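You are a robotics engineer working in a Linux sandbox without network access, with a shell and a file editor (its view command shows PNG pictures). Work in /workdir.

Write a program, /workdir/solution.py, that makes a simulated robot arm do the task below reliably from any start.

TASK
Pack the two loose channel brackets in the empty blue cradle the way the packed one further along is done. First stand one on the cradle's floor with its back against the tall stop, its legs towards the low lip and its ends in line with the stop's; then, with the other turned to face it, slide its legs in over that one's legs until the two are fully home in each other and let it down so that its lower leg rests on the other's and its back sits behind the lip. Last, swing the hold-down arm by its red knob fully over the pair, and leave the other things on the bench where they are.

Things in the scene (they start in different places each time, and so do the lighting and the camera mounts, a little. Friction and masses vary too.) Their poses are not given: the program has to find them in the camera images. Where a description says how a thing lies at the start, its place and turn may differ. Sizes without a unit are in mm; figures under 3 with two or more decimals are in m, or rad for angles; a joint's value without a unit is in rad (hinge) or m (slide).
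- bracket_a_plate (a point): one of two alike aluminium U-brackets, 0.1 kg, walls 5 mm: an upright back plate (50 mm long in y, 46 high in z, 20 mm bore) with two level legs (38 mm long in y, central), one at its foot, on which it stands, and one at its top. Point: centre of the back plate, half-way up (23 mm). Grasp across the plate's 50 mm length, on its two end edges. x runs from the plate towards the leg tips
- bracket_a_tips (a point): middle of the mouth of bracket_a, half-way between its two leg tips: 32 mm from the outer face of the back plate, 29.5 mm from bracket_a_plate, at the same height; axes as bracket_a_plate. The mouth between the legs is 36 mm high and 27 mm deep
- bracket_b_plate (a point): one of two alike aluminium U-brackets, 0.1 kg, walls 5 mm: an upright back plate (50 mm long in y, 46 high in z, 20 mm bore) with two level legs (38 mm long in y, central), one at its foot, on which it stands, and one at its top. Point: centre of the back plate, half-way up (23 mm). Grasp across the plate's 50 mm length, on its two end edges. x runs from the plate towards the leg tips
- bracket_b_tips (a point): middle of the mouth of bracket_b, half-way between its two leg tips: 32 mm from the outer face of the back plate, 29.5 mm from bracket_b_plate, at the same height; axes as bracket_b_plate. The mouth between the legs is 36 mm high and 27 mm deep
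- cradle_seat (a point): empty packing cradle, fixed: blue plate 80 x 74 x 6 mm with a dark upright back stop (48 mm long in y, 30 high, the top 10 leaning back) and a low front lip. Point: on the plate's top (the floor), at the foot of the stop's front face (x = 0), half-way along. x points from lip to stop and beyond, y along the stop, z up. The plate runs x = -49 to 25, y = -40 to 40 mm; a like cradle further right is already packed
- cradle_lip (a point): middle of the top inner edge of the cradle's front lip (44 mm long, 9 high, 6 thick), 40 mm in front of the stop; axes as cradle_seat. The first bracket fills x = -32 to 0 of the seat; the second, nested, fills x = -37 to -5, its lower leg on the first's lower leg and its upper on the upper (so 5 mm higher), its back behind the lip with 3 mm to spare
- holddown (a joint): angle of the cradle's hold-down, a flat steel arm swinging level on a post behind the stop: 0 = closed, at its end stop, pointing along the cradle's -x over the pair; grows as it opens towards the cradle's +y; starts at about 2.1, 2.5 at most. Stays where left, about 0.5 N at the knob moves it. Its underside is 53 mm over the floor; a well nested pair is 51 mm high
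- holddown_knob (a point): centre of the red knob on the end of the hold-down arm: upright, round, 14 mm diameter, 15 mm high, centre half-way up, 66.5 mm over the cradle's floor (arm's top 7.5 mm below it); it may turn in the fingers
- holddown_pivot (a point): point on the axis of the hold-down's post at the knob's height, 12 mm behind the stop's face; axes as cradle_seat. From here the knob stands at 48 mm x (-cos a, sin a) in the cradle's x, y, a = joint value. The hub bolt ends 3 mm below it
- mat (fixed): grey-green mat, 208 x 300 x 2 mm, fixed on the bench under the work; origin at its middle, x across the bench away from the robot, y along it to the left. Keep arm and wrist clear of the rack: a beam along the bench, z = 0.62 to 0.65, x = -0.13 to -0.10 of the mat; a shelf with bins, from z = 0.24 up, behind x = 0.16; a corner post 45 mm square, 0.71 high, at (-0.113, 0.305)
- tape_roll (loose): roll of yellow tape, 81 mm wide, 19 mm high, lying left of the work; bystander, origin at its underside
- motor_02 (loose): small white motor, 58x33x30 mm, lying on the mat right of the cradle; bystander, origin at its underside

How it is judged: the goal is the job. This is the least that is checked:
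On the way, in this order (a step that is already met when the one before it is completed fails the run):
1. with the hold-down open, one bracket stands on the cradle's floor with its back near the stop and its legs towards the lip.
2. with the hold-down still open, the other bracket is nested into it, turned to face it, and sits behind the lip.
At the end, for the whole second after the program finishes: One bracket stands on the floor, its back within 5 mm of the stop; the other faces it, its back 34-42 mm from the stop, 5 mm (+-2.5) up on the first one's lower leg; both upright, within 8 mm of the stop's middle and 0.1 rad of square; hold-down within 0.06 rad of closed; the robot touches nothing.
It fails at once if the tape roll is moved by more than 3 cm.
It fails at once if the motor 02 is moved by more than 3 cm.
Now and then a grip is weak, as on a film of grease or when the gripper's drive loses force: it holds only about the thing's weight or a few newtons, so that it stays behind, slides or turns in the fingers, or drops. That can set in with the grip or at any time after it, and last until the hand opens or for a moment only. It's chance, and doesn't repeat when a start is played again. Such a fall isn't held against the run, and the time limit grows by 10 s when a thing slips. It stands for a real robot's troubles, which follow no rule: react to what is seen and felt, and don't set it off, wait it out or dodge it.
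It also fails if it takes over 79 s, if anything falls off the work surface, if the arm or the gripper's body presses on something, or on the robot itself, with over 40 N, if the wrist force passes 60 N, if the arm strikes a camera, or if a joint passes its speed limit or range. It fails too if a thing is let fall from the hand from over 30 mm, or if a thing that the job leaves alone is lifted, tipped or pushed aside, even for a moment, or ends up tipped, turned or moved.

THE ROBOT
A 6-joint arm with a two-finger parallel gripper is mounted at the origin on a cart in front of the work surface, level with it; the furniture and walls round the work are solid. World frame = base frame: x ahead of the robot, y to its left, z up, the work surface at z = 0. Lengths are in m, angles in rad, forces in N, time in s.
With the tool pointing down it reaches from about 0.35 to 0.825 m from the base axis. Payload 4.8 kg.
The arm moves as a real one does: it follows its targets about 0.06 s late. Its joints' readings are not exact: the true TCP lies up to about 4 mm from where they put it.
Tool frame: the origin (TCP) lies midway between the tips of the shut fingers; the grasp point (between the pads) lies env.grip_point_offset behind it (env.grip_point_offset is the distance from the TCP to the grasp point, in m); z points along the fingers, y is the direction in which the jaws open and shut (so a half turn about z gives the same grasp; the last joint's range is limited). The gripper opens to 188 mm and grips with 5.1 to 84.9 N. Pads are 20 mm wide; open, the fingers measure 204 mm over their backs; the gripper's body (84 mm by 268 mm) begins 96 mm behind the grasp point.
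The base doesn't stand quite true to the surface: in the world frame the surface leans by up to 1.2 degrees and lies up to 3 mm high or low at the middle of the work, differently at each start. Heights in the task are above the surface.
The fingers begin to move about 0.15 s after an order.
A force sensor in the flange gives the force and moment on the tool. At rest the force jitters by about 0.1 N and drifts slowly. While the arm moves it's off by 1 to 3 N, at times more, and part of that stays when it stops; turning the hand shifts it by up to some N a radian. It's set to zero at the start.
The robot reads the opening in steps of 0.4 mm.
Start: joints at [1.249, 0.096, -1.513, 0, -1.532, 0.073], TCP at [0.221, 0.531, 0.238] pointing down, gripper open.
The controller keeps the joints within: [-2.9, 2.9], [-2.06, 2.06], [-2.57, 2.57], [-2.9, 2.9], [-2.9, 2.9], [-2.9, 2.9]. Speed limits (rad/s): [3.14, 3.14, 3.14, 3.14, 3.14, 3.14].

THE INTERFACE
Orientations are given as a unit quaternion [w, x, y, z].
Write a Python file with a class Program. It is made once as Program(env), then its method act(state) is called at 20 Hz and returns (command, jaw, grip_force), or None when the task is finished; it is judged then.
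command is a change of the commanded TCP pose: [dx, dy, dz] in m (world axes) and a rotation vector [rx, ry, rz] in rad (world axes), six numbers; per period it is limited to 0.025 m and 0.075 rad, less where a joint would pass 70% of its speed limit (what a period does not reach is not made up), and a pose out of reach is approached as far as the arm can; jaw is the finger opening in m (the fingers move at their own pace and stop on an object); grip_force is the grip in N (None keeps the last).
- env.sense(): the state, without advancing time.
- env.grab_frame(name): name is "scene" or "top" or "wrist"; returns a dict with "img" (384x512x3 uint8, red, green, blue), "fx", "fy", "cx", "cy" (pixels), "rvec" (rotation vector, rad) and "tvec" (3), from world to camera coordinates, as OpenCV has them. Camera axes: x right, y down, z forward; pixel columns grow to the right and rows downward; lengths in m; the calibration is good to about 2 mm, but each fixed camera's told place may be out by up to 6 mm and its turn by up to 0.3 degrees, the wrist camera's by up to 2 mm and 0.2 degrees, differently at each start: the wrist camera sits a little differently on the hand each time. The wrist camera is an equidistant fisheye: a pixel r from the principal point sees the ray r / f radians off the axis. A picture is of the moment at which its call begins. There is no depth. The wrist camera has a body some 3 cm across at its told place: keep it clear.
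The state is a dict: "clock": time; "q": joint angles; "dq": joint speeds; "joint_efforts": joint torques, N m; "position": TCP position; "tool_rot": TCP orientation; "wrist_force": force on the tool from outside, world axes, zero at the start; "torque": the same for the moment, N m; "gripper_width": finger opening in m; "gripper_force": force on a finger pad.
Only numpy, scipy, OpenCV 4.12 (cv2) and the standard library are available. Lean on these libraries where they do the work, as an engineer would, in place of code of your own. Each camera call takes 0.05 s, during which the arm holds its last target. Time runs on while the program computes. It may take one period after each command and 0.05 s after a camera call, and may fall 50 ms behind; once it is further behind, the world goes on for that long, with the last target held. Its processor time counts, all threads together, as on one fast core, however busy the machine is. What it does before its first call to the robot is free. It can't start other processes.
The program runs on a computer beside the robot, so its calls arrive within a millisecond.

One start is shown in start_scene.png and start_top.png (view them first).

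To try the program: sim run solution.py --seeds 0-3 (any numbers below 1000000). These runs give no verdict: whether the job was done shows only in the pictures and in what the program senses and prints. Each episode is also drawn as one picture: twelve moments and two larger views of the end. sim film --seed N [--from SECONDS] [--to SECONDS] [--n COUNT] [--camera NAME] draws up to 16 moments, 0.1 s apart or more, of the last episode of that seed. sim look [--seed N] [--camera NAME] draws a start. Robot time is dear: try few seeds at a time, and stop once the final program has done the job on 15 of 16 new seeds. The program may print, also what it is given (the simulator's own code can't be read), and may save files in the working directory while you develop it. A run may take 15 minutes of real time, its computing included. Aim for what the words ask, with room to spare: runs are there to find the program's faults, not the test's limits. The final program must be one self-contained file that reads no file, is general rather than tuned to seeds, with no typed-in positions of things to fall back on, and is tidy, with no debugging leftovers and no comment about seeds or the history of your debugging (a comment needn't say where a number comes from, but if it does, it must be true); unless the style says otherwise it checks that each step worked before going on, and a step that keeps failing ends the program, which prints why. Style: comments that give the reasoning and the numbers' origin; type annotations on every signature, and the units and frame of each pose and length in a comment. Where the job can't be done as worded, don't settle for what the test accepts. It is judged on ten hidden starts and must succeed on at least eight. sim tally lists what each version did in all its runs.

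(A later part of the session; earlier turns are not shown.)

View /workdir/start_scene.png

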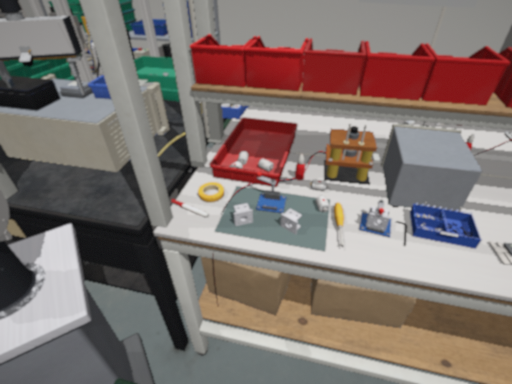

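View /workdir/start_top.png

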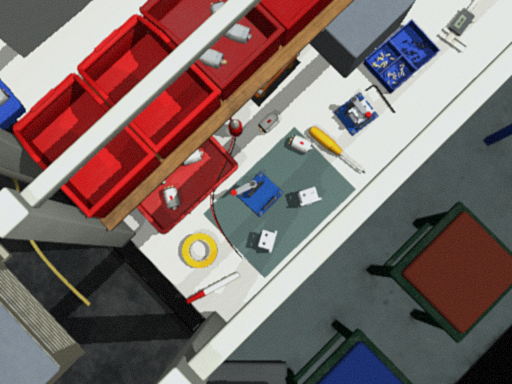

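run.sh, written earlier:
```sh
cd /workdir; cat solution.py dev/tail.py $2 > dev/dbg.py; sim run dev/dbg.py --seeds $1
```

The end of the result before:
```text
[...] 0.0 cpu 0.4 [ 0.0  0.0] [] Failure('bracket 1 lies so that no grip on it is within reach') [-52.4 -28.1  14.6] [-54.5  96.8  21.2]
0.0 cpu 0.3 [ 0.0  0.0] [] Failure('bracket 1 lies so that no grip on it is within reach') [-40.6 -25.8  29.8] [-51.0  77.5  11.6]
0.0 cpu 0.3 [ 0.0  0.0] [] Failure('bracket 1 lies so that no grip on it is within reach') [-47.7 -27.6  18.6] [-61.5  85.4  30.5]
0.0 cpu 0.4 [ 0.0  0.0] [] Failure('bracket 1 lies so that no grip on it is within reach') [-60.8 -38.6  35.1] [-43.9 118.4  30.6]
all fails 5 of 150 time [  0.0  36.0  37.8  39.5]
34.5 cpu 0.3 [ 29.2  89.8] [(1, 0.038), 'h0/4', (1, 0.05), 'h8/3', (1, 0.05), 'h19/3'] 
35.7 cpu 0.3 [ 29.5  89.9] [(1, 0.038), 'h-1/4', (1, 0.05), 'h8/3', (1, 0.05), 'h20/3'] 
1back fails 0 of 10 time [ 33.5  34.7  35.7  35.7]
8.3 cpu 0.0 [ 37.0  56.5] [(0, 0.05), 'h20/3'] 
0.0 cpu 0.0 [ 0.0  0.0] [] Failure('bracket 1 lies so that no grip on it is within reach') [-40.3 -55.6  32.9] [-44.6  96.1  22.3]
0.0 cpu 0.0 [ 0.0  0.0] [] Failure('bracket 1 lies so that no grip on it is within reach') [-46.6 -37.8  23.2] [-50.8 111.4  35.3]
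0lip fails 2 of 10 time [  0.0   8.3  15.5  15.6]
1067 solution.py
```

```bash
cd /workdir; PYTHONPATH=dev python3 - <<'E'
from ed import Ed
with Ed() as e:
    e.r("np.linspace(-0.78, 0.78, 15)","np.linspace(-1.12, 1.12, 21)")
    e.r("clearance(load, along(route), self.others(index))","clearance(load, along(route), [(MAT, self.mat), *self.others(index)])")
    e.between("    def plan_turn","    def choose_order",'''    def plan_turn(self, index: int, options: Sequence[Grip],
                  halfway: bool = False) -> tuple[Grip, Pose] | None:
        """A grip, and a pose on the mat from which the bracket can then be packed.

        With `halfway` any upright pose will do, near the turning place, for a second go.
        """
        start = self.brackets[index]
        options = self.usable(options, index, start)
        if not options:
            return None
        # The strip of mat in front of the cradle is free but for the brackets.  Poses that
        # face the way of the seat and lie close by are tried first (1 rad counts as 50 mm).
        aim = heading(inv(self.mat) @ self.cradle @ SEATS[index])
        near = apply(self.mat, (*TURNING_PLACE, 0)) if halfway else start[:3, 3]
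        centre = pose((-0.0135, 0, 0))  # the bracket's frame, seen from its middle
        most = 3 if halfway else 1      # rad still to turn afterwards
        spots = [(self.mat @ pose((x, y, 0.023), aim + turn) @ centre, abs(turn))
                 for x in (-0.045, -0.07) for y in np.arange(-0.115, 0.1, 0.025)
                 for turn in np.arange(-most, most + 0.1, 0.5)]
        spots.sort(key=lambda spot: 0.05 * spot[1] + norm(spot[0][:3, 3] - near))
        for spot, _ in spots:
            if clearance(BRACKET.points[::3], spot[None], self.others(index))[0] < 0.015:
                continue
            for grip in self.usable(options, index, spot):
                if ((halfway or self.packing_grip(index, spot))
                        and self.carry_route(index, inv(grip.tool), start, spot, RESERVE)):
                    return grip, spot
        return None

''')
    e.r("""        for options, alias in itertools.product(TURNING_GRIPS, (place, place @ OTHER_WAY_UP)):
""","""        for halfway, options, alias in itertools.product((False, True), TURNING_GRIPS,
                                                         (place, place @ OTHER_WAY_UP)):
""")
    e.r("bench.plan_turn(index, options):","bench.plan_turn(index, options, halfway):")
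    e.r("""        while (grip := bench.packing_grip(index, bench.brackets[index])) is None:
            yield from self.turn_on_mat(index)  # twice at most: stood up, then turned
""","""        for turned in itertools.count():
            if grip := bench.packing_grip(index, bench.brackets[index]):
                break
            if turned == TRIES:
                raise Failure(f"bracket {index + 1} can't be turned to face the right way")
            yield from self.turn_on_mat(index)
""")
    e.r("# then both are turned","# then it takes more than one turn")
E
export OPENBLAS_NUM_THREADS=1; (python3 dev/dry.py all 200 0 &  for m in 1back 0lip 0any 1tips; do python3 dev/dry.py $m 10 1 | cut -c1-170| tail -3; done; wait)
rm data/r_*; bash dev/run.sh 0-2; for f in data/r_*.txt; do echo $f; cat $f; done
```

```text
34.2 cpu 0.3 [ 29.8  89.5] [(1, 0.038), 'h11/4', (1, 0.05), 'h8/3', (1, 0.05), 'h19/3'] 
1back fails 0 of 10 time [ 33.7  34.4  36.1  37.8]
0.0 cpu 0.4 [ 0.0  0.0] [] Failure('bracket 1 lies so that no grip on it is within reach') [-40.3 -55.6  32.9] [-44.6  96.1  22.3]
0.0 cpu 0.3 [ 0.0  0.0] [] Failure('bracket 1 lies so that no grip on it is within reach') [-46.6 -37.8  23.2] [-50.8 111.4  35.3]
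0lip fails 2 of 10 time [  0.0   8.3  22.1  23.6]
18.8 cpu 0.2 [ 29.8  89.9] [(0, 0.032), 'h8/3', (0, 0.05), 'h19/3'] 
0any fails 0 of 10 time [  8.8  18.5  21.5  26.9]
22.7 cpu 0.1 [ 29.2  89.9] [(1, 0.05), 'h26/4', (1, 0.05), 'h19/3'] 
1tips fails 0 of 10 time [ 21.8  22.7  26.2  27.4]
9.9 cpu 0.4 [ 32.1  89.1] [(0, 0.05), 'h8/3', (0, 0.05)] Failure('there is no way clear of the rack for the hand') [-43.8 -32.4  34.2] [-45.6 101.3   2.8]
all fails 1 of 200 time [  9.9  36.2  38.1  42.6]
seed 0: stopped at 60.83 s: the arm or the gripper's body pressed on something with over 40 N (arm upper on rack_c5) (60.83 s, 1.5 s of it while the program computed)
  peaks (forces smoothed over 0.04 s; joint_speed as a share of its limit): {'wrist_N': 7.9, 'joint_speed': 0.61}
  printed:
     42.1 Bracket 2: it moved in the fingers; looking for it afresh.
seed 1: ran (48.18 s, 1.48 s of it while the program computed)
  peaks (forces smoothed over 0.04 s; joint_speed as a share of its limit): {'wrist_N': 17.28, 'joint_speed': 0.53}
  printed:
     43.1 Bracket 2: the jaws shut to 0 mm; looking for it afresh.
     46.2 Stopped: bracket 2 is lost from sight.
    log c674f29b
    [ 0.8 -0.1  0.8 -0.   6.1 -3.3] [ -5.7  -0.8  24.1   0.  -19.6  -8.8]
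seed 2: stopped at 74.83 s: the arm or the gripper's body pressed on something with over 40 N (arm upper on rack_c5) (74.83 s, 1.91 s of it while the program computed)
  peaks (forces smoothed over 0.04 s; joint_speed as a share of its limit): {'wrist_N': 18.15, 'joint_speed': 0.62}
  printed:
     51.2 Bracket 2: it moved in the fingers; looking for it afresh.
seed 0 drawn, picture: /workdir/pics/film_22_0.png
seed 1 drawn, picture: /workdir/pics/film_22_1.png
seed 2 drawn, picture: /workdir/pics/film_22_2.png
3 run
data/r_c674f29b.txt
  8.4 v3 job MAT 0.84 [ 654.3 -133.1    2.3   45.     0.5    0.9] d [-5.  -6.5  2.3 -0.2  0.5  0.9]
  8.4 v3 job CRADLE 0.73 [682.3 -78.3   7.   42.5   0.6   0.9] d 
  8.4 v3 job BRACKET 0.79 [-53.1 -31.4  23.4  -3.6   0.    0. ] d 
  8.4 v3 job BRACKET 0.74 [-48.8  78.6  22.9   2.4   0.    0. ] d 
  8.4 pick 0 [  2.6   0.    1.8 180.   12.8 180. ] 0.05
 13.1 v4 pick BRACKET 0.86 [-52.2 -31.2  23.4  -3.7   0.    0. ] d [ 0.9  0.3  0.  -0.1  0.   0. ]
 14.9 v5 <genexpr> BRACKET 0.90 [-52.3 -31.   24.2  -3.4   0.2   0. ] d [-0.2  0.2  0.8  0.2  0.2  0. ]
 14.9 v5 <genexpr> BRACKET 0.89 [-51.8 -31.   23.4  -3.3   0.    0. ] d [0.4 0.2 0.  0.3 0.  0. ]
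 14.9 held [-0.  -0.  -0.4  0.3 -0.5 -0.2] 0.049649 29.99747782945633
 15.5 v6 carry BRACKET 0.86 [-52.2 -29.2  29.1  -3.4   0.8   0.4] d [-0.  -0.   0.1 -0.   0.  -0. ]
 18.2 v7 carry BRACKET 0.91 [ -62.5 -102.8   32.9  120.2    1.2    0.2] d [ 0.2 -0.  -0.3 -0.   0.2 -0. ]
 19.6 feel [-0.  0. -1.] free 5.0+7.0 went 8.8 True peak 4.8
 20.8 pick 0 [ -3.6   0.    8.3 180.  -32.1 180. ] 0.05
 22.0 v8 pick BRACKET 0.65 [ -62.4 -102.2   23.   119.6    0.     0. ] d [-0.8 -0.5  0.  -0.6  0.   0. ]
 23.9 v9 <genexpr> BRACKET 0.74 [ -62.7 -101.8   24.7  119.9    0.1    0. ] d [0.5 0.1 1.7 0.3 0.1 0. ]
 23.9 v9 <genexpr> BRACKET 0.74 [ -62.5 -102.1   23.   119.8    0.     0. ] d [0.1 0.1 0.  0.2 0.  0. ]
 23.9 held [ 0.   0.   0.4  0.3 -0.4 -0. ] 0.049649 29.99984622001648
 24.5 v10 carry BRACKET 0.72 [ -63.1 -101.1   42.2  119.9    0.3    0. ] d [ 0.  -0.   0.1  0.1 -0.  -0. ]
 26.6 v11 carry BRACKET 0.93 [ 51.3  18.9  44.  177.6   0.4   0.1] d [-0.  -0.  -0.1 -0.  -0.1  0. ]
 26.6 v11 pack CRADLE 0.73 [57.9 20.1  4.9 -2.7  0.   0. ] d [-0.6  1.   0.  -0.2  0.   0. ]
 28.1 feel [ 0.7  0.7 -0. ] free 1.0+5.0 went 5.7 False peak 1.2
 29.6 feel [-0.  0. -1.] free 2.0+7.0 went 9.4 False peak 2.6
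 31.0 v12 inspect CRADLE 0.83 [58.  20.1  4.1 -2.4  0.   0. ] d [ 0.1  0.  -0.8  0.3  0.   0. ]
 31.0 v12 inspect BRACKET 0.84 [ 53.7  20.4  29.9 177.9  -0.7  -0. ] d [ 1.9 -0.1  2.8  0.3 -0.7 -0. ]
 31.0 MISFIT 0 [-1.9  0.1  2.8  0.  12.7  5. ]
 31.0 pick 1 [  6.1  -0.   -0.7   0.  -32.1 180. ] 0.05
 32.1 v13 pick BRACKET 0.89 [-49.8  78.5  22.9   2.6   0.    0. ] d [-1.  -0.1  0.   0.2  0.   0. ]
 34.1 v14 <genexpr> BRACKET 0.95 [-49.8  78.1  23.5   2.6   0.1   0. ] d [-0.  -0.4  0.6  0.   0.1  0. ]
 34.1 v14 <genexpr> BRACKET 0.95 [-49.6  78.   22.9   2.6   0.    0. ] d [ 0.2 -0.5  0.  -0.   0.   0. ]
 34.1 held [-0.2 -0.1  0.2  0.1  0.2 -0. ] 0.049649 30.000270903110504
 34.8 v15 carry BRACKET 0.92 [-49.3  79.4  40.5   2.6  -0.3   0.2] d [ 0.1 -0.  -0.1  0.  -0.2 -0. ]
 35.8 v16 carry BRACKET 0.90 [-23.4  23.6  41.9  -2.3  -0.2   0.1] d [ 0.  -0.  -0.1  0.  -0.1 -0. ]
 35.8 v16 pack CRADLE 0.79 [58.2 19.3  4.1 -2.3  0.   0. ] d [ 0.2 -0.7  0.   0.   0.  -0. ]
 38.2 feel [ 0.7  0.7 -0. ] free 44.0+5.0 went 47.5 True peak 5.6
 39.6 feel [-0.  0. -1.] free 6.0+7.0 went 6.3 True peak 8.8
 41.0 v17 inspect CRADLE 0.84 [57.7 19.9  4.4 -2.4  0.   0. ] d [-0.5  0.5  0.3 -0.   0.   0. ]
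 41.0 v17 inspect BRACKET 0.64 [18.5 21.5 56.5 -2.6 -1.1  0. ] d [-4.7  0.  24.1 -0.3 -1.1  0. ]
 41.0 v17 inspect BRACKET 0.86 [ 56.1  19.7  27.6 177.6  -0.1  -0. ] d [-0.9  0.2  0.2  0.  -0.1 -0. ]
 41.0 MISFIT 1 [ -4.7   0.   24.1   0.  -19.6  -4.8]
 41.0 pick 1 [  6.1  -0.   -0.7   0.  -32.1 180. ] 0.05
 41.5 v18 pick BRACKET 0.65 [17.4 20.7 56.5 -2.9 -1.1  0. ] d [-1.  -0.9  0.  -0.2  0.   0. ]
 43.1 ## Bracket 2: the jaws shut to 0 mm; looking for it afresh.
 46.2 v20 job BRACKET 0.83 [ 56.   19.9  28.2 177.4  -0.3   0. ] d [ 0.1 -0.2  0.6 -0.2 -0.3  0. ]
 46.2 v20 job BRACKET 0.37 [ 58.4  76.3  39.2  25.2  87.8 -63.8] d 
 46.2 ## Stopped: bracket 2 is lost from sight.
```

```bash
cd /workdir; python3 dev/show.py c674f29b 8 11 12 16 17 18 19 20; python3 dev/tr.py c674f29b 26.5 30.2 37.7 40.2
```

View /workdir/pics/m.png

View /workdir/pics/film_22_0.png

```text
26.55 [-2.1 -0.8 45.4] [-0.4 -0.6  0.7] [-3.8 -0.1 -4.3] 49.6 16.4
26.60 [-2.1 -0.8 44.9] [-0.3 -0.5  1. ] [-3.2  0.3 -4.2] 49.6 16.4
26.70 [-2.2 -0.6 43.6] [-0.1 -0.6  2.1] [-3.5  0.4 -3.8] 49.6 16.4
26.75 [-2.4 -0.4 41.9] [ 0.1 -0.6  3.4] [-3.9  0.2 -3.8] 49.6 16.4
26.80 [-2.5 -0.2 40. ] [ 0.4 -0.4  4.6] [-4.1  0.7 -3.3] 49.6 16.4
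26.85 [-2.6 -0.  38.3] [ 1.  -1.2  5.7] [-3.7  0.8 -3.7] 49.6 16.4
26.90 [-2.7  0.1 37. ] [ 1.5 -2.3  6.2] [-2.9  0.3 -2.6] 49.6 16.4
26.95 [-2.8  0.2 36.5] [ 1.5 -2.1  4.8] [-2.9  0.7 -3.9] 49.6 16.4
27.00 [-2.8  0.2 36.5] [ 1.1 -1.3  2.7] [-3.   0.6 -4.4] 49.6 16.4
27.05 [-2.8  0.2 36.5] [ 0.8 -0.8  1.5] [-3.1  1.  -3.8] 49.6 16.4
27.10 [-2.8  0.2 36.5] [ 0.7 -0.7  1.2] [-3.2  0.2 -3.9] 49.6 16.4
27.15 [-2.4  0.2 36.5] [ 0.3 -0.7  1.1] [-3.3 -0.2 -3.7] 49.6 16.4
27.20 [-2.   0.2 36.5] [-0.2 -0.5  0.9] [-3.3  0.2 -3.9] 49.6 16.4
27.25 [-1.6  0.2 36.5] [-0.6 -0.6  0.8] [-3.5  0.3 -3.9] 49.6 16.4
27.30 [-1.2  0.2 36.5] [-0.7 -0.7  0.9] [-3.   0.  -3.7] 49.6 16.4
27.35 [-0.8  0.2 36.5] [-0.9 -0.2  0.3] [-3.5  0.7 -3.7] 49.6 16.4
27.40 [-0.4  0.2 36.5] [-1.   0.1 -0. ] [-2.7  0.6 -4.3] 49.6 16.4
27.45 [ 0.   0.2 36.5] [-1.   0.3 -0.3] [-2.9  0.5 -4.7] 49.6 16.4
27.50 [ 0.4  0.2 36.5] [-1.1  0.5 -0.6] [-3.7  0.6 -4.2] 49.6 16.4
27.55 [ 0.8  0.2 36.5] [-1.2  0.8 -0.9] [-3.4  0.2 -4.1] 49.6 16.4
27.60 [ 1.2  0.2 36.5] [-1.3  1.  -1.1] [-3.2  0.3 -3.9] 49.6 16.4
27.65 [ 1.6  0.2 36.5] [-1.3  1.3 -1.4] [-3.4  0.4 -4.3] 49.6 16.4
27.70 [ 2.   0.2 36.5] [-1.4  1.6 -1.7] [-3.2  0.1 -3.7] 49.6 16.4
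27.75 [ 2.4  0.2 36.5] [-1.5  1.8 -1.9] [-3.5  1.1 -3.9] 49.6 16.4
27.80 [ 2.8  0.2 36.5] [-1.5  1.8 -1.8] [-3.7  0.8 -4.1] 49.6 16.4
27.85 [ 3.2  0.2 36.5] [-1.3  1.4 -1.4] [-3.6  1.  -4. ] 49.6 16.4
27.90 [ 3.6  0.2 36.5] [-1.1  1.  -1. ] [-3.5  0.4 -4.6] 49.6 16.4
27.95 [ 4.   0.2 36.5] [-0.9  0.8 -0.7] [-3.9  0.8 -4.5] 49.6 16.4
28.00 [ 3.2  0.2 36.5] [ 0.5  0.6 -0.4] [-3.9  0.5 -3.8] 49.6 16.4
28.05 [ 3.2  0.2 36.5] [ 0.9  0.4 -0.2] [-2.6  0.1 -4. ] 49.6 16.4
28.10 [ 3.2  0.2 36.5] [ 0.9  0.4 -0.2] [-2.7 -0.3 -3.9] 49.6 16.4
28.15 [ 3.2  0.2 36.5] [ 0.9  0.5 -0.3] [-2.8  0.6 -4.1] 49.6 16.4
28.20 [ 3.2  0.2 36.5] [ 0.8  0.4 -0.2] [-3.   0.3 -4.2] 49.6 16.4
28.25 [ 3.2  0.2 36.1] [0.9 0.4 0.2] [-3.3  0.1 -4.3] 49.6 16.4
28.30 [ 3.2  0.2 35.7] [0.8 0.4 0.5] [-2.8  0.  -4.3] 49.6 16.4
28.35 [ 3.2  0.2 35.3] [0.7 0.4 0.9] [-2.9 -0.1 -4.1] 49.6 16.4
28.40 [ 3.2  0.2 34.9] [0.7 0.3 1.3] [-3.  -0.  -4.4] 49.6 16.4
28.45 [ 3.2  0.2 34.5] [0.8 0.  1.7] [-3.8  0.2 -3.9] 49.6 16.4
28.50 [ 3.2  0.2 34.1] [ 0.8 -0.2  1.8] [-3.3 -0.2 -3.7] 49.6 16.4
28.55 [ 3.2  0.2 33.7] [ 0.7 -0.2  1.7] [-3.9  0.3 -4.4] 49.6 16.4
28.60 [ 3.2  0.2 33.3] [ 0.7 -0.4  1.8] [-3.6 -0.1 -3.9] 49.6 16.4
28.65 [ 3.2  0.2 32.9] [ 0.7 -0.5  1.8] [-4.   0.5 -4.1] 49.6 16.4
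28.70 [ 3.2  0.2 32.5] [ 0.7 -0.6  1.8] [-3.6  0.3 -4.7] 49.6 16.4
28.75 [ 3.2  0.2 32.1] [ 0.6 -0.7  1.9] [-3.6  0.3 -4.2] 49.6 16.4
28.80 [ 3.2  0.2 31.7] [ 0.6 -0.8  1.9] [-3.5  0.4 -4. ] 49.6 16.4
28.85 [ 3.2  0.2 31.3] [ 0.6 -1.   2. ] [-3.5  0.5 -4.4] 49.6 16.4
28.90 [ 3.2  0.2 30.9] [ 0.7 -1.   2.1] [-3.5  0.6 -4.2] 49.6 16.4
28.95 [ 3.2  0.2 30.5] [ 0.9 -1.1  2.3] [-3.4  0.7 -4.4] 49.6 16.4
29.00 [ 3.2  0.2 30.1] [ 1.1 -1.1  2.5] [-3.3  0.9 -2.9] 49.6 16.4
29.05 [ 3.2  0.2 29.7] [ 1.4 -1.2  2.8] [-3.1  0.5 -2.2] 49.6 16.4
29.10 [ 3.2  0.2 29.3] [ 1.5 -1.2  2.8] [-2.9  0.5 -2.2] 49.6 16.4
29.15 [ 3.2  0.2 28.9] [ 1.5 -1.1  2.7] [-2.5  0.1 -2. ] 49.6 16.4
29.20 [ 3.2  0.2 28.5] [ 1.3 -1.1  2.5] [-2.9  0.  -1.6] 49.6 16.4
29.25 [ 3.2  0.2 28.1] [ 1.  -0.9  2.2] [-3.3  0.4 -1.9] 49.6 16.4
29.30 [ 3.2  0.2 27.7] [ 0.7 -0.8  1.9] [-3.6  0.6 -1.7] 49.6 16.4
29.35 [ 3.2  0.2 27.3] [ 0.5 -0.7  1.6] [-3.9  0.1 -1.6] 49.6 16.4
29.40 [ 3.2  0.2 26.9] [ 0.4 -0.6  1.5] [-3.5  0.6 -1.9] 49.6 16.4
29.45 [ 3.2  0.2 26.5] [ 0.3 -0.5  1.3] [-3.5 -0.1 -1.5] 49.6 16.4
29.50 [ 3.2  0.2 27.8] [ 0.2 -0.4 -0.5] [-3.3  0.3 -1.4] 49.6 16.4
29.55 [ 3.2  0.2 27.8] [ 0.1 -0.3 -0.9] [-3.   0.  -1.7] 49.6 16.4
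29.60 [ 3.2  0.2 27.8] [ 0.1 -0.2 -0.9] [-3.   0.1 -2. ] 49.6 16.4
29.65 [ 3.2  0.2 27.8] [ 0.1 -0.2 -0.9] [-3.3  0.3 -2.4] 49.6 16.4
29.70 [ 3.2  0.2 27.8] [ 0.  -0.2 -0.9] [-3.1  0.3 -2.6] 49.6 16.4
29.75 [ 3.2  0.2 27.8] [ 0.1 -0.2 -0.9] [-3.1  0.1 -2.4] 49.6 16.4
29.80 [ 3.2  0.2 27.8] [ 0.  -0.1 -1. ] [-3.2  0.4 -3.2] 55.0 0.0
29.85 [ 3.2  0.2 27.8] [ 0.  -0.2 -1. ] [-2.9  0.2 -3.1] 62.9 0.0
29.90 [ 3.2  0.2 27.8] [ 0.1 -0.2 -1. ] [-2.9  0.2 -3.1] 65.9 0.0
29.95 [ 3.2  0.2 27.8] [ 0. -0. -1.] [-2.7  0.3 -3.4] 67.1 0.0
30.00 [ 3.2  0.2 27.8] [ 0.   0.1 -1. ] [-2.8  0.3 -3.2] 67.5 0.0
30.05 [ 2.9  0.2 28.8] [ 0.2  0.2 -2. ] [-3.7  0.5 -2.8] 67.5 0.0
30.10 [ 2.3  0.2 31.6] [ 0.9  0.3 -4.8] [-3.4  0.6 -2.9] 67.5 0.0
30.15 [ 1.3  0.2 35.9] [ 1.8  0.9 -9. ] [-2.6  0.2 -3.7] 67.5 0.0
37.75 [-27.7  -0.5  35.9] [-0.7 -0.1  0.1] [-3.5  0.2 -4.6] 49.6 30.0
37.80 [-27.3  -0.5  35.9] [-0.7 -0.1  0.1] [-3.2  0.5 -4.2] 49.6 30.0
37.85 [-26.9  -0.5  35.9] [-0.8 -0.1  0.1] [-4.5  0.8 -4.2] 49.6 30.0
37.90 [-26.5  -0.5  35.9] [-1.2 -0.3 -0. ] [-3.8  1.  -4.4] 49.6 30.0
37.95 [-26.1  -0.5  35.9] [-1.5 -0.4 -0.1] [-5.5  1.2 -3.7] 49.6 30.0
38.00 [-25.7  -0.5  35.9] [-1.9 -0.4 -0.2] [-6.3  0.8 -3.7] 49.6 30.0
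38.05 [-25.3  -0.5  35.9] [-2.2 -0.5 -0.4] [-7.3  0.9 -3.3] 49.6 30.0
38.10 [-27.9  -0.5  35.9] [ 0.5 -0.6 -0.5] [-9.   0.8 -3.1] 49.6 30.0
38.15 [-27.9  -0.5  35.9] [ 0.5 -0.6 -0.6] [-8.3  0.7 -3.5] 49.6 30.0
38.20 [-27.9  -0.5  35.9] [ 0.4 -0.6 -0.6] [-6.4  0.6 -4.7] 49.6 30.0
38.25 [-27.9  -0.5  35.9] [ 0.5 -0.6 -0.6] [-6.7  0.4 -4.4] 49.6 30.0
38.30 [-27.9  -0.5  35.9] [ 0.4 -0.6 -0.6] [-7.   0.6 -4.4] 49.6 30.0
38.35 [-27.9  -0.5  35.5] [ 0.5 -0.6 -0.2] [-7.   0.2 -4.4] 49.6 30.0
38.40 [-27.9  -0.5  35. ] [ 0.5 -0.6  0.4] [-7.2  0.1 -4.5] 49.6 30.0
38.45 [-27.9  -0.5  34.2] [ 0.5 -0.6  1.2] [-7.2  0.3 -4.3] 49.6 30.0
38.50 [-27.9  -0.5  33.1] [ 0.5 -0.6  2.2] [-7.6  0.1 -4.3] 49.6 30.0
38.55 [-27.9  -0.5  32.3] [ 0.5 -0.6  3. ] [-8.7  1.  -4.1] 49.6 30.0
38.60 [-27.9  -0.5  31.7] [ 0.5 -0.8  3.5] [-9.4  1.2 -3.4] 49.6 30.0
38.65 [-27.9  -0.5  31.3] [ 0.6 -1.1  3.7] [-9.1  0.7 -2.9] 49.6 30.0
38.70 [-27.9  -0.5  30.9] [ 0.5 -1.3  3.6] [-9.9  0.7 -2.6] 49.6 30.0
38.75 [-27.9  -0.5  30.5] [ 0.5 -1.4  3.6] [-9.7  0.5 -2.7] 49.6 30.0
38.80 [-27.9  -0.5  30.1] [ 0.5 -1.5  3.7] [-9.8  0.3 -2.2] 49.6 30.0
38.85 [-27.9  -0.5  29.7] [ 0.5 -1.5  3.7] [-10.   -0.1  -2.7] 49.6 30.0
38.90 [-27.9  -0.5  29.3] [ 0.5 -1.6  3.8] [-10.2   0.6  -3.3] 49.6 30.0
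38.95 [-27.9  -0.5  28.9] [ 0.5 -1.6  3.8] [-9.7  0.6 -2.8] 49.6 30.0
39.00 [-27.9  -0.5  28.5] [ 0.5 -1.7  3.8] [-9.6  0.5 -2.7] 49.6 30.0
39.05 [-27.9  -0.5  28.1] [ 0.5 -1.7  3.8] [-9.7  0.5 -3.3] 49.6 30.0
39.10 [-27.9  -0.5  27.7] [ 0.5 -1.8  3.9] [-9.3  0.8 -2.1] 49.6 30.0
39.15 [-27.9  -0.5  27.3] [ 0.5 -1.8  3.9] [-9.5  0.7 -2.5] 49.6 30.0
39.20 [-27.9  -0.5  26.9] [ 0.5 -1.8  3.9] [-9.9  0.9 -2.7] 49.6 30.0
39.25 [-27.9  -0.5  26.5] [ 0.4 -1.8  3.9] [-9.5  0.7 -2.8] 49.6 30.0
39.30 [-27.9  -0.5  26.1] [ 0.4 -1.9  3.9] [-9.8  0.7 -2.6] 49.6 30.0
39.35 [-27.9  -0.5  25.7] [ 0.4 -1.9  3.9] [-9.7  0.7 -3. ] 49.6 30.0
39.40 [-27.9  -0.5  25.3] [ 0.4 -1.9  3.9] [-10.    0.8  -2.8] 49.6 30.0
39.45 [-27.9  -0.5  24.9] [ 0.4 -1.9  4.1] [-11.6   1.6  -0.6] 49.6 30.0
39.50 [-27.9  -0.5  29.4] [ 0.4 -1.9 -0.5] [-12.7   1.8   0.9] 49.6 30.0
39.55 [-27.9  -0.5  29.4] [ 0.3 -1.9 -0.5] [-12.3   2.    1.7] 49.6 30.0
39.60 [-27.9  -0.5  29.4] [ 0.4 -1.9 -0.4] [-10.2  -0.3  -2.4] 49.6 30.0
39.65 [-27.9  -0.5  29.4] [ 0.4 -1.9 -0.4] [-9.6 -0.3 -2. ] 49.6 30.0
39.70 [-27.9  -0.5  29.4] [ 0.4 -1.9 -0.4] [-9.7 -0.  -2. ] 49.6 30.0
39.75 [-27.9  -0.5  29.4] [ 0.4 -1.9 -0.4] [-10.1  -0.1  -2.1] 49.6 30.0
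39.80 [-27.9  -0.5  29.4] [ 2.  -1.3  0.1] [-1.4  0.3 -2.7] 55.0 0.0
39.85 [-27.9  -0.5  29.4] [ 3.3 -0.1  0.1] [-3.6  0.7 -3.1] 62.9 0.0
39.90 [-27.9  -0.5  29.4] [ 4.   1.1 -0.1] [-4.1  1.5 -3.5] 65.9 0.0
39.95 [-27.9  -0.5  29.4] [4.6 1.5 0.1] [-3.4 -0.1 -2.8] 67.1 0.0
40.00 [-27.9  -0.5  29.4] [ 4.8  1.9 -0. ] [-3.1  0.7 -3.7] 67.5 0.0
40.05 [-28.2  -0.5  30.3] [ 4.8  1.9 -1. ] [-3.2  0.3 -3.2] 67.5 0.0
40.10 [-28.8  -0.5  33.1] [ 5.   1.6 -3.6] [-3.1 -0.1 -3.5] 67.5 0.0
40.15 [-29.8  -0.5  37.2] [ 5.1  1.5 -6.9] [-2.5  0.8 -4.5] 67.5 0.0
```

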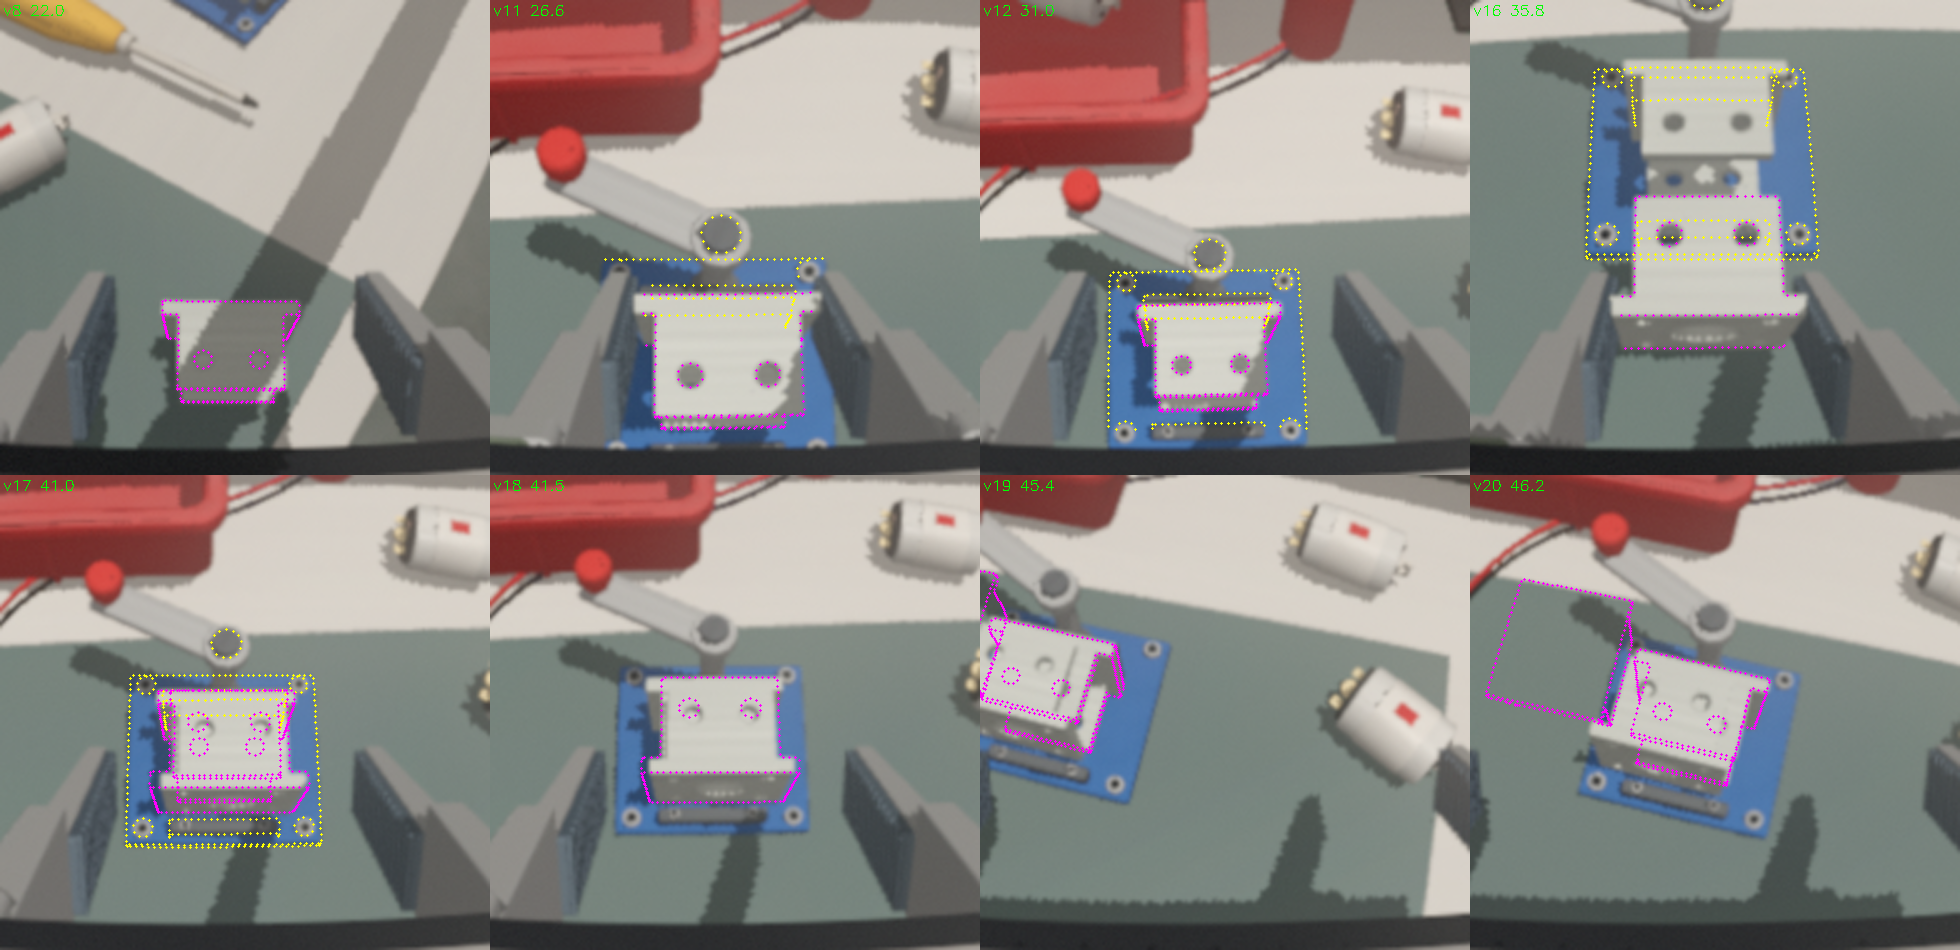

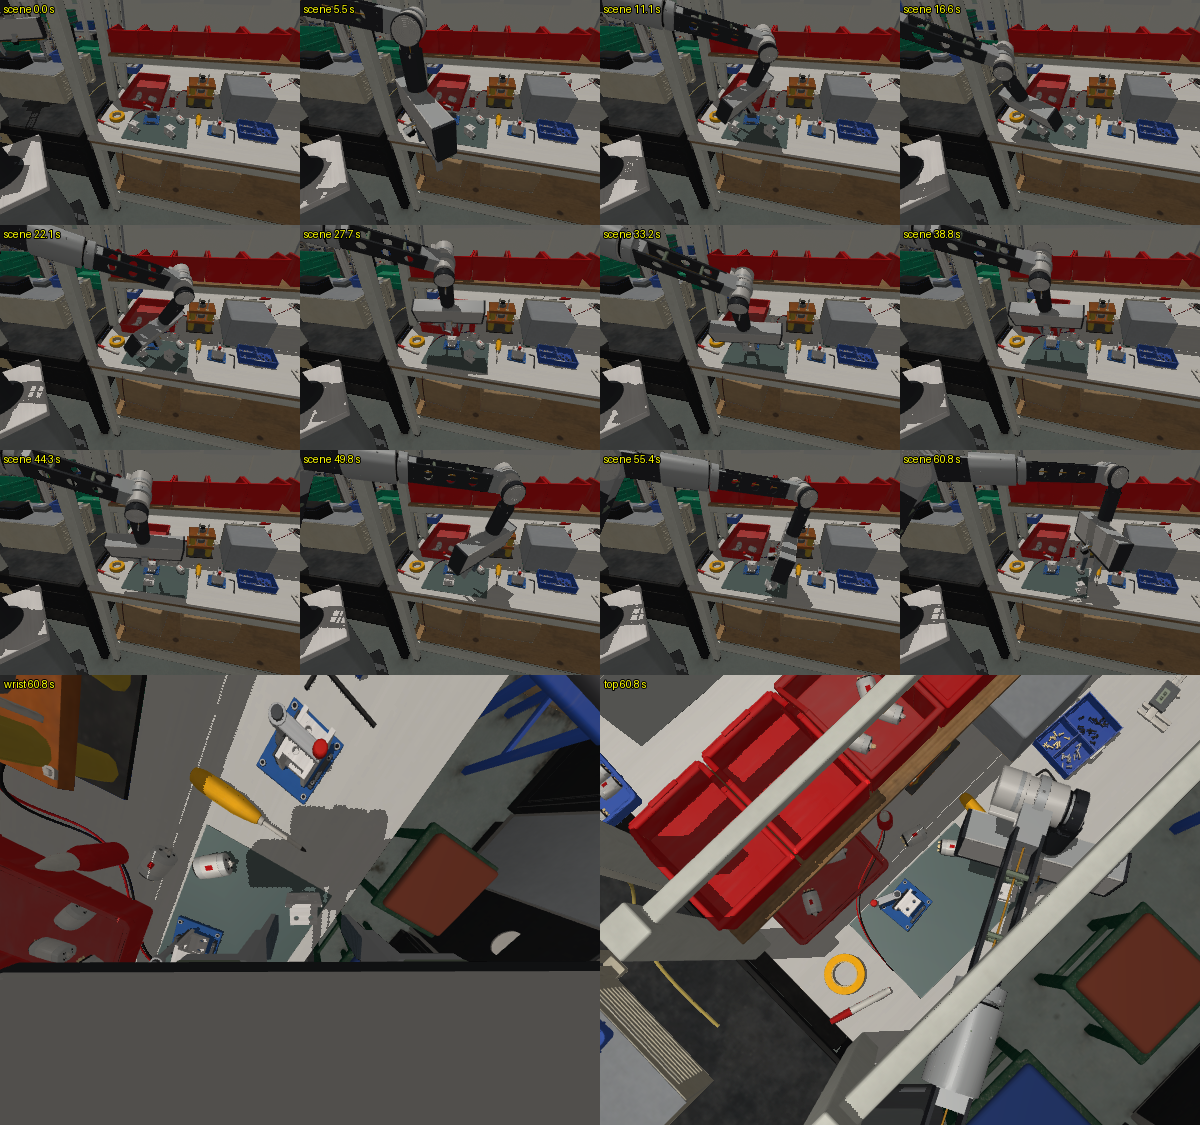

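```bash
cd /workdir; sim film --seed 0 --from 40 --to 47 --n 8 --camera wrist; sim film --seed 0 --from 60.6 --to 60.8 --n 2 --camera scene; sim film --seed 2 --from 74.6 --to 74.8 --n 2 --camera top; ls -t pics | head -4
python3 - <<'E'
import sys;sys.path[:0]=['/workdir','/workdir/dev']
from jid import *
L=pickle.load(open('data/r_c674f29b.pkl','rb'));mat=L['bench'][0]
Q=np.array([s['q'] for s,_ in L['log']]);q=Q[Q[:,1].argmax()];print(q*1e3)
F=pose((0,0,.2439),q[0])@pose(pitch=q[1])@pose((0,0,.3863));print(F[:3,3]*1e3)
for y in np.arange(0,.22,.03):print(y,box_distance(apply(inv(mat)@F,[[0,y,0]]),RACK)*1e3)
E
```

```text
picture: /workdir/pics/part_0_0.png
picture: /workdir/pics/part_1_0.png
picture: /workdir/pics/part_2_2.png
part_2_2.png
part_1_0.png
part_0_0.png
m.png
[ -286.7   817.5  -980.8   -12.8 -1574.6   -21.5]
[270.3 -79.7 508.2]
0.0 [ 103.0]
0.03 [ 76.8]
0.06 [ 53.6]
0.09 [ 40.6]
0.12 [ 47.1]
0.15 [ 61.4]
0.18 [ 76.5]
0.21 [ 97.2]
```

View /workdir/pics/part_0_0.png

View /workdir/pics/part_1_0.png

View /workdir/pics/part_2_2.png

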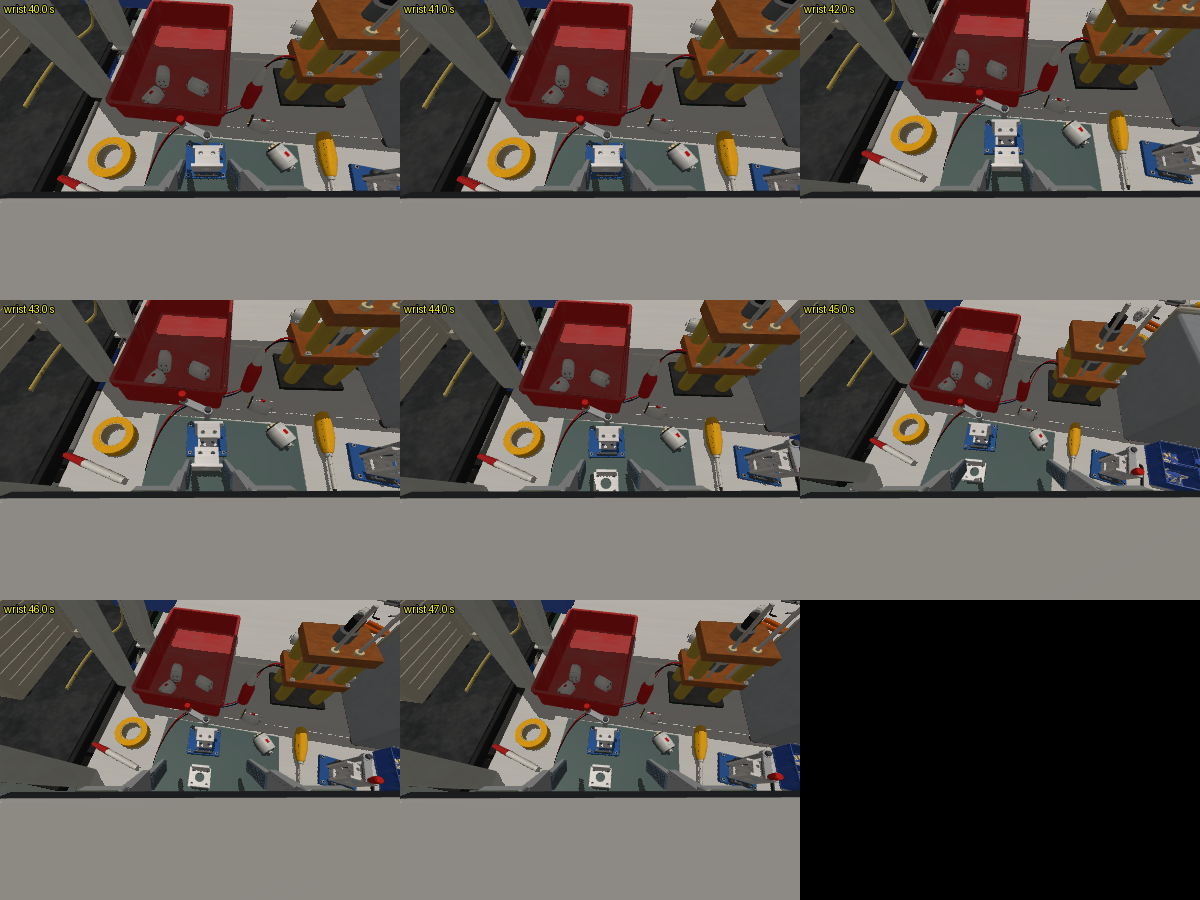

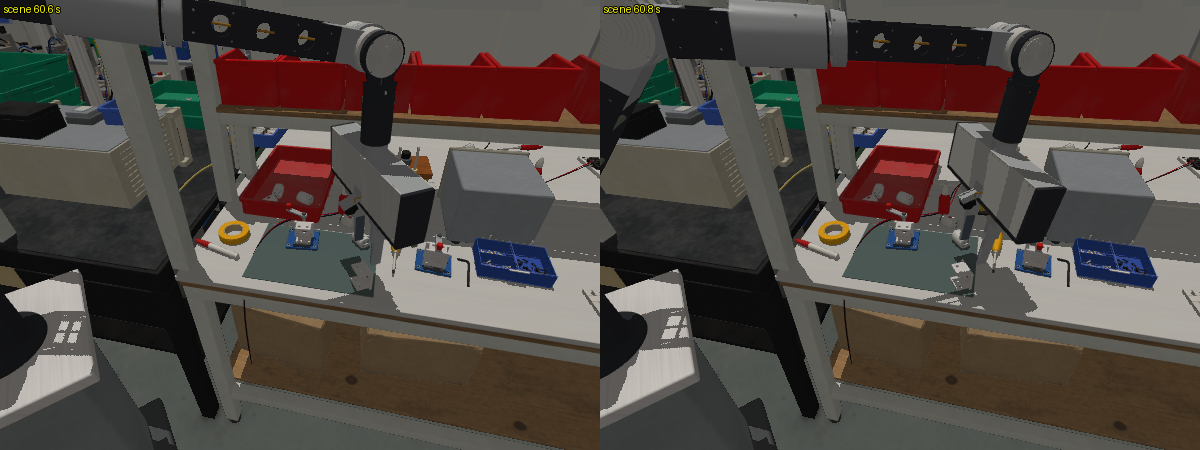

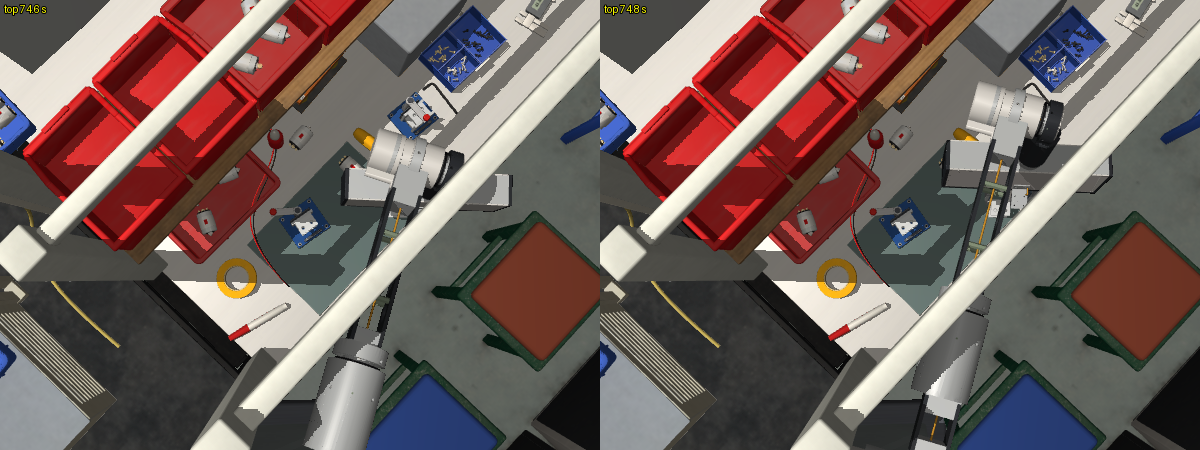

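```bash
cd /workdir; PYTHONPATH=dev python3 - <<'E'
from ed import Ed
with Ed() as e:
    e.between("LINK_RADIUS = 0.04","CAMERA = ","""LINK_RADIUS = 0.043                          # of forearm and wrist (*)
ELBOW_RADIUS, ELBOW_LEFT = 0.056, 0.065      # its drum, and how far it ends left of the forearm (*)
""")
    e.r("    clear = np.minimum(gap(links) - LINK_RADIUS, gap(hand)) > RACK_MARGIN + reserve\n",
"""    drum = np.stack([elbow + ELBOW_RADIUS * (np.cos(a) * outward + np.sin(a) * up)
                     + ELBOW_LEFT * np.cross(up, outward) for a in (0, 0.8, 1.6)], axis=1)
    clear = np.min([gap(links) - LINK_RADIUS, gap(hand), gap(drum)], axis=0) > RACK_MARGIN + reserve
""")
    e.r("yaw, (0.45, 0.3, 0.6), 0.032)],","yaw, SIDE_LEANS, 0.032)],")
    e.r("# For turning a bracket on the mat, in","SIDE_LEANS = (0.45, 0.3, 0.6, 0.15)\n# For turning a bracket on the mat, in")
    e.r("""    unknowns = np.zeros(to_step.shape[1])
""","""    unknowns = np.zeros(to_step.shape[1])  # in units of the doubt
""")
    e.between("    def residuals(values","    for reach in reaches",'''    def residuals(values: Array, edges: list[tuple[View, Array, Array, Array]], scale: float) -> Array:
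        place = placed(values)
        miss = np.concatenate([(view.project(apply(place, points)) * normals).sum(axis=1) - target
                               for view, points, normals, target in edges])
        # Cauchy loss on the edges only: stray matches must give way, the doubts must not.
        return np.r_[values, np.sign(miss) * scale * np.sqrt(np.log1p((miss / scale) ** 2))]

''')
    e.between("        unknowns = least_squares(","    return support(","        unknowns = least_squares(residuals, unknowns, args=(edges, reach / 3), ftol=1e-3, max_nfev=12).x\n")
    e.r('''def turns(count''','''def track(views: Sequence[View], guess: Pose, doubt: ArrayLike,
          others: Sequence[Body]) -> tuple[float, Pose]:
    """Fit a bracket that is expected at `guess`; returns (support, pose).

    White on white shows no edge, and a far-reaching fit then jumps to the next one it finds.
    So that fit only counts if it is clearly better than one that stays close.
    """
    near, far = (fit(views, BRACKET, guess, doubt, others, reaches) for reaches in ((3, 2), (8, 4, 2)))
    return far if far[0] > near[0] + 0.08 else near


def turns(count''')
    e.r("fit([view], BRACKET, guess, doubt, self.bench.others(index), (7, 4, 2))","track([view], guess, doubt, self.bench.others(index))")
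    e.r("fit(views, BRACKET, bench.brackets[other], NEARLY_LEVEL,","track(views, bench.brackets[other], NEARLY_LEVEL,")
    e.r("guesses[:4], LEVEL","guesses[:4], STANDING")
    e.r("(0.002, 0.002, 0.0005, 0, 0, 0.02)","(0.002, 0.002, 0, 0, 0, 0.02)")
    e.r("""            quality, place = best_fit(views, BRACKET, guesses[:10], ANYHOW, others)
""","""            fits = [best_fit(views, BRACKET, guesses[:10], ANYHOW, others)]
            # Nested brackets share their edges, which the search misses: try those poses too.
            fits += [track(views, bench.cradle @ displaced(SEATS[lost], shift), NEARLY_LEVEL, others)
                     for shift in ((0, 0, 0), (-0.005, 0, 0.003), (-0.011, 0, 0.004))]
            quality, place = max(fits, key=lambda f: f[0])
""")
    e.r("may run up to 4 mm","may run up to 6 mm");e.r("free + further + 0.004","free + further + 0.006");e.r("(reached - 0.0005)","(reached - 0.0008)")
    e.r("drop - early_drop - 0.003, 0.007","drop - early_drop - 0.002, 0.005")
    e.r("slide - 0.003, 0.005","slide - 0.003, 0.0055")
    e.r("> GRIP_FORCE / 2:","> 0.85 * GRIP_FORCE:")
    e.r("leaning((-0.02, y, TRAVEL_HEIGHT), 0.2, 0.55)","leaning((-0.035, y, TRAVEL_HEIGHT), 0.3, 0.55)")
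E
python3 - <<'E'
s=open('/workdir/dev/tail.py').read()
s=s.replace("if who not in('<genexpr>','find_mat'):","if who not in('<genexpr>','find_mat'):").replace("fit=_wrapfit(fit); best_fit=_wrapfit(best_fit)","""fit=_wrapfit(fit); best_fit=_wrapfit(best_fit)
_tr=track; _tw=_wrapfit(lambda v,s,g,*a:_tr(v,g,*a))
def track(v,g,*a): return _tw(v,BRACKET,g,*a)""").replace("fr.f_back.f_code.co_name","(fr.f_back.f_back if who=='track' else fr.f_back).f_code.co_name")
s=s.replace("def _log(*a): _lines.append(' '.join(map(str,(_t(),*a))))","""def _name(): return '%08x'%(int(abs(_L['views'][0][0]['tvec'][0])*1e12)%2**32)
def _log(*a):
    _lines.append(' '.join(map(str,(_t(),*a)))); open('/workdir/data/r_%s.txt'%_name(),'w').write('\\n'.join(_lines)+'\\n')""")
open('/workdir/dev/tail.py','w').write(s)
E
cat > dev/g2.py <<'E'
import sys;sys.path[:0]=['/workdir','/workdir/dev']
from jid import *
L=pickle.load(open('data/r_c674f29b.pkl','rb'));mat,cr,br=L['bench'];cr=displaced(cr,[0,0,.0016])
b=Bench(mat,cr);b.brackets=[cr@s for s in SEATS]
for ids in([17],[18],[19,20]):
    V=[View(*L['views'][i][:3]) for i in ids]
    for i in (0,1):
        q,T=track(V,b.brackets[i],NEARLY_LEVEL,b.others(i));print(ids,i,round(q,2),difference(inv(cr)@T,SEATS[i])*1e3)
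for i in (3,11,12,16,17,18,19,20):print(i,find_holddown(View(*L['views'][i][:3]),cr))
E
export OPENBLAS_NUM_THREADS=1; python3 dev/g2.py; python3 dev/dry.py all 150 25
```

```text
[17] 0 0.76 [ 0.4 -0.1  0.1 -0.0  0.2  1.1]
[17] 1 0.68 [-0.1 -2.3  0.1 -0.0 -3.2 -3.1]
[18] 0 0.75 [ 0.4 -0.2  0.1 -0.0  0.7 -1.1]
[18] 1 0.69 [-0.2 -2.3  0.3  0.0 -0.5 -4.6]
[19, 20] 0 0.75 [ 0.4 -0.3  0.4  0.0  6.0 -2.0]
[19, 20] 1 0.39 [  0.3  -0.4  -0.9  -0.0   5.1 -11.4]
3 2.047203325207158
11 2.01435965564894
12 2.0188533907158144
16 2.030740612192
17 2.004962526498074
18 2.045976048110791
19 2.0184089625855917
20 2.0079024133515206
33.6 cpu 0.2 [ 37.4  88.3] [(0, 0.032), 'h7/3', (0, 0.05), 'h19/3', (1, 0.05), 'h19/3'] 
34.2 cpu 0.2 [ 39.4  90.0] [(0, 0.032), 'h8/3', (0, 0.05), 'h20/3', (1, 0.05), 'h20/3'] 
36.6 cpu 0.3 [ 42.0  88.7] [(0, 0.05), 'h8/3', (0, 0.05), 'h19/3', (1, 0.05), 'h19/3'] 
38.5 cpu 0.3 [ 33.7  88.3] [(0, 0.05), 'h8/4', (0, 0.05), 'h20/3', (1, 0.05), 'h20/3'] 
33.8 cpu 0.2 [ 34.0  88.2] [(0, 0.032), 'h8/3', (0, 0.05), 'h20/3', (1, 0.05), 'h20/3'] 
47.2 cpu 0.6 [ 37.0  89.7] [(0, 0.05), 'h8/3', (0, 0.05), 'h8/4', (0, 0.05), 'h20/3', (1, 0.05), 'h20/3'] 
37.9 cpu 0.1 [ 29.9  88.9] [(0, 0.05), 'h8/3', (0, 0.05), 'h19/3', (1, 0.05), 'h19/3'] 
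37.4 cpu 0.3 [ 34.9  89.9] [(0, 0.05), 'h8/4', (0, 0.05), 'h20/3', (1, 0.05), 'h20/3'] 
46.1 cpu 0.8 [ 37.8  89.8] [(0, 0.05), 'h8/3', (0, 0.05), 'h8/3', (0, 0.05), 'h20/3', (1, 0.05), 'h20/3'] 
34.3 cpu 0.4 [ 34.9  88.5] [(0, 0.032), 'h8/3', (0, 0.05), 'h20/3', (1, 0.05), 'h20/3'] 
27.8 cpu 0.5 [ 31.6  89.7] [(0, 0.05), 'h8/3', (0, 0.032), 'h8/3', (0, 0.05), 'h19/3'] Failure('bracket 2 lies so that no grip on it is within reach') [-47.0 -57.7 -13.3] [-46.5 115.5 -11.2]
43.8 cpu 0.6 [ 41.0  88.9] [(0, 0.05), 'h8/3', (0, 0.05), 'h8/3', (0, 0.05), 'h19/3', (1, 0.05), 'h19/3'] 
39.2 cpu 0.3 [ 33.3  89.6] [(0, 0.05), 'h8/4', (0, 0.05), 'h20/3', (1, 0.05), 'h20/3'] 
33.6 cpu 0.4 [ 41.9  89.9] [(0, 0.032), 'h7/3', (0, 0.05), 'h19/3', (1, 0.05), 'h19/3'] 
36.2 cpu 0.3 [ 40.2  88.9] [(0, 0.05), 'h8/3', (0, 0.05), 'h20/3', (1, 0.05), 'h20/3'] 
36.0 cpu 0.4 [ 32.4  89.3] [(0, 0.05), 'h8/3', (0, 0.05), 'h19/3', (1, 0.05), 'h19/3'] 
34.0 cpu 0.2 [ 38.1  89.8] [(0, 0.032), 'h8/3', (0, 0.05), 'h20/3', (1, 0.05), 'h20/3'] 
36.5 cpu 0.3 [ 36.7  89.2] [(0, 0.05), 'h8/3', (0, 0.05), 'h20/3', (1, 0.05), 'h20/3'] 
36.1 cpu 0.4 [ 31.1  89.2] [(0, 0.05), 'h7/3', (0, 0.05), 'h19/3', (1, 0.05), 'h19/3'] 
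34.2 cpu 0.2 [ 30.8  89.0] [(0, 0.032), 'h7/3', (0, 0.05), 'h19/3', (1, 0.05), 'h19/3'] 
42.4 cpu 0.6 [ 47.7  88.9] [(0, 0.05), 'h8/3', (0, 0.05), 'h8/3', (0, 0.05), 'h20/3', (1, 0.05), 'h20/3'] 
38.4 cpu 0.3 [ 32.1  89.9] [(0, 0.05), 'h8/3', (0, 0.05), 'h8/3', (0, 0.05), 'h20/3'] Failure('bracket 2 lies so that no grip on it is within reach') [-46.2 -38.0  34.0] [-53.3 119.4  -6.0]
34.1 cpu 0.1 [ 32.0  88.8] [(0, 0.032), 'h8/3', (0, 0.05), 'h20/3', (1, 0.05), 'h20/3'] 
34.7 cpu 0.2 [ 33.2  89.4] [(0, 0.032), 'h8/3', (0, 0.05), 'h19/3', (1, 0.05), 'h19/3'] 
34.2 cpu 0.5 [ 34.0  89.4] [(0, 0.032), 'h7/3', (0, 0.05), 'h20/3', (1, 0.05), 'h20/3'] 
all fails 2 of 150 time [ 27.8  35.5  42.4  53.8]
```

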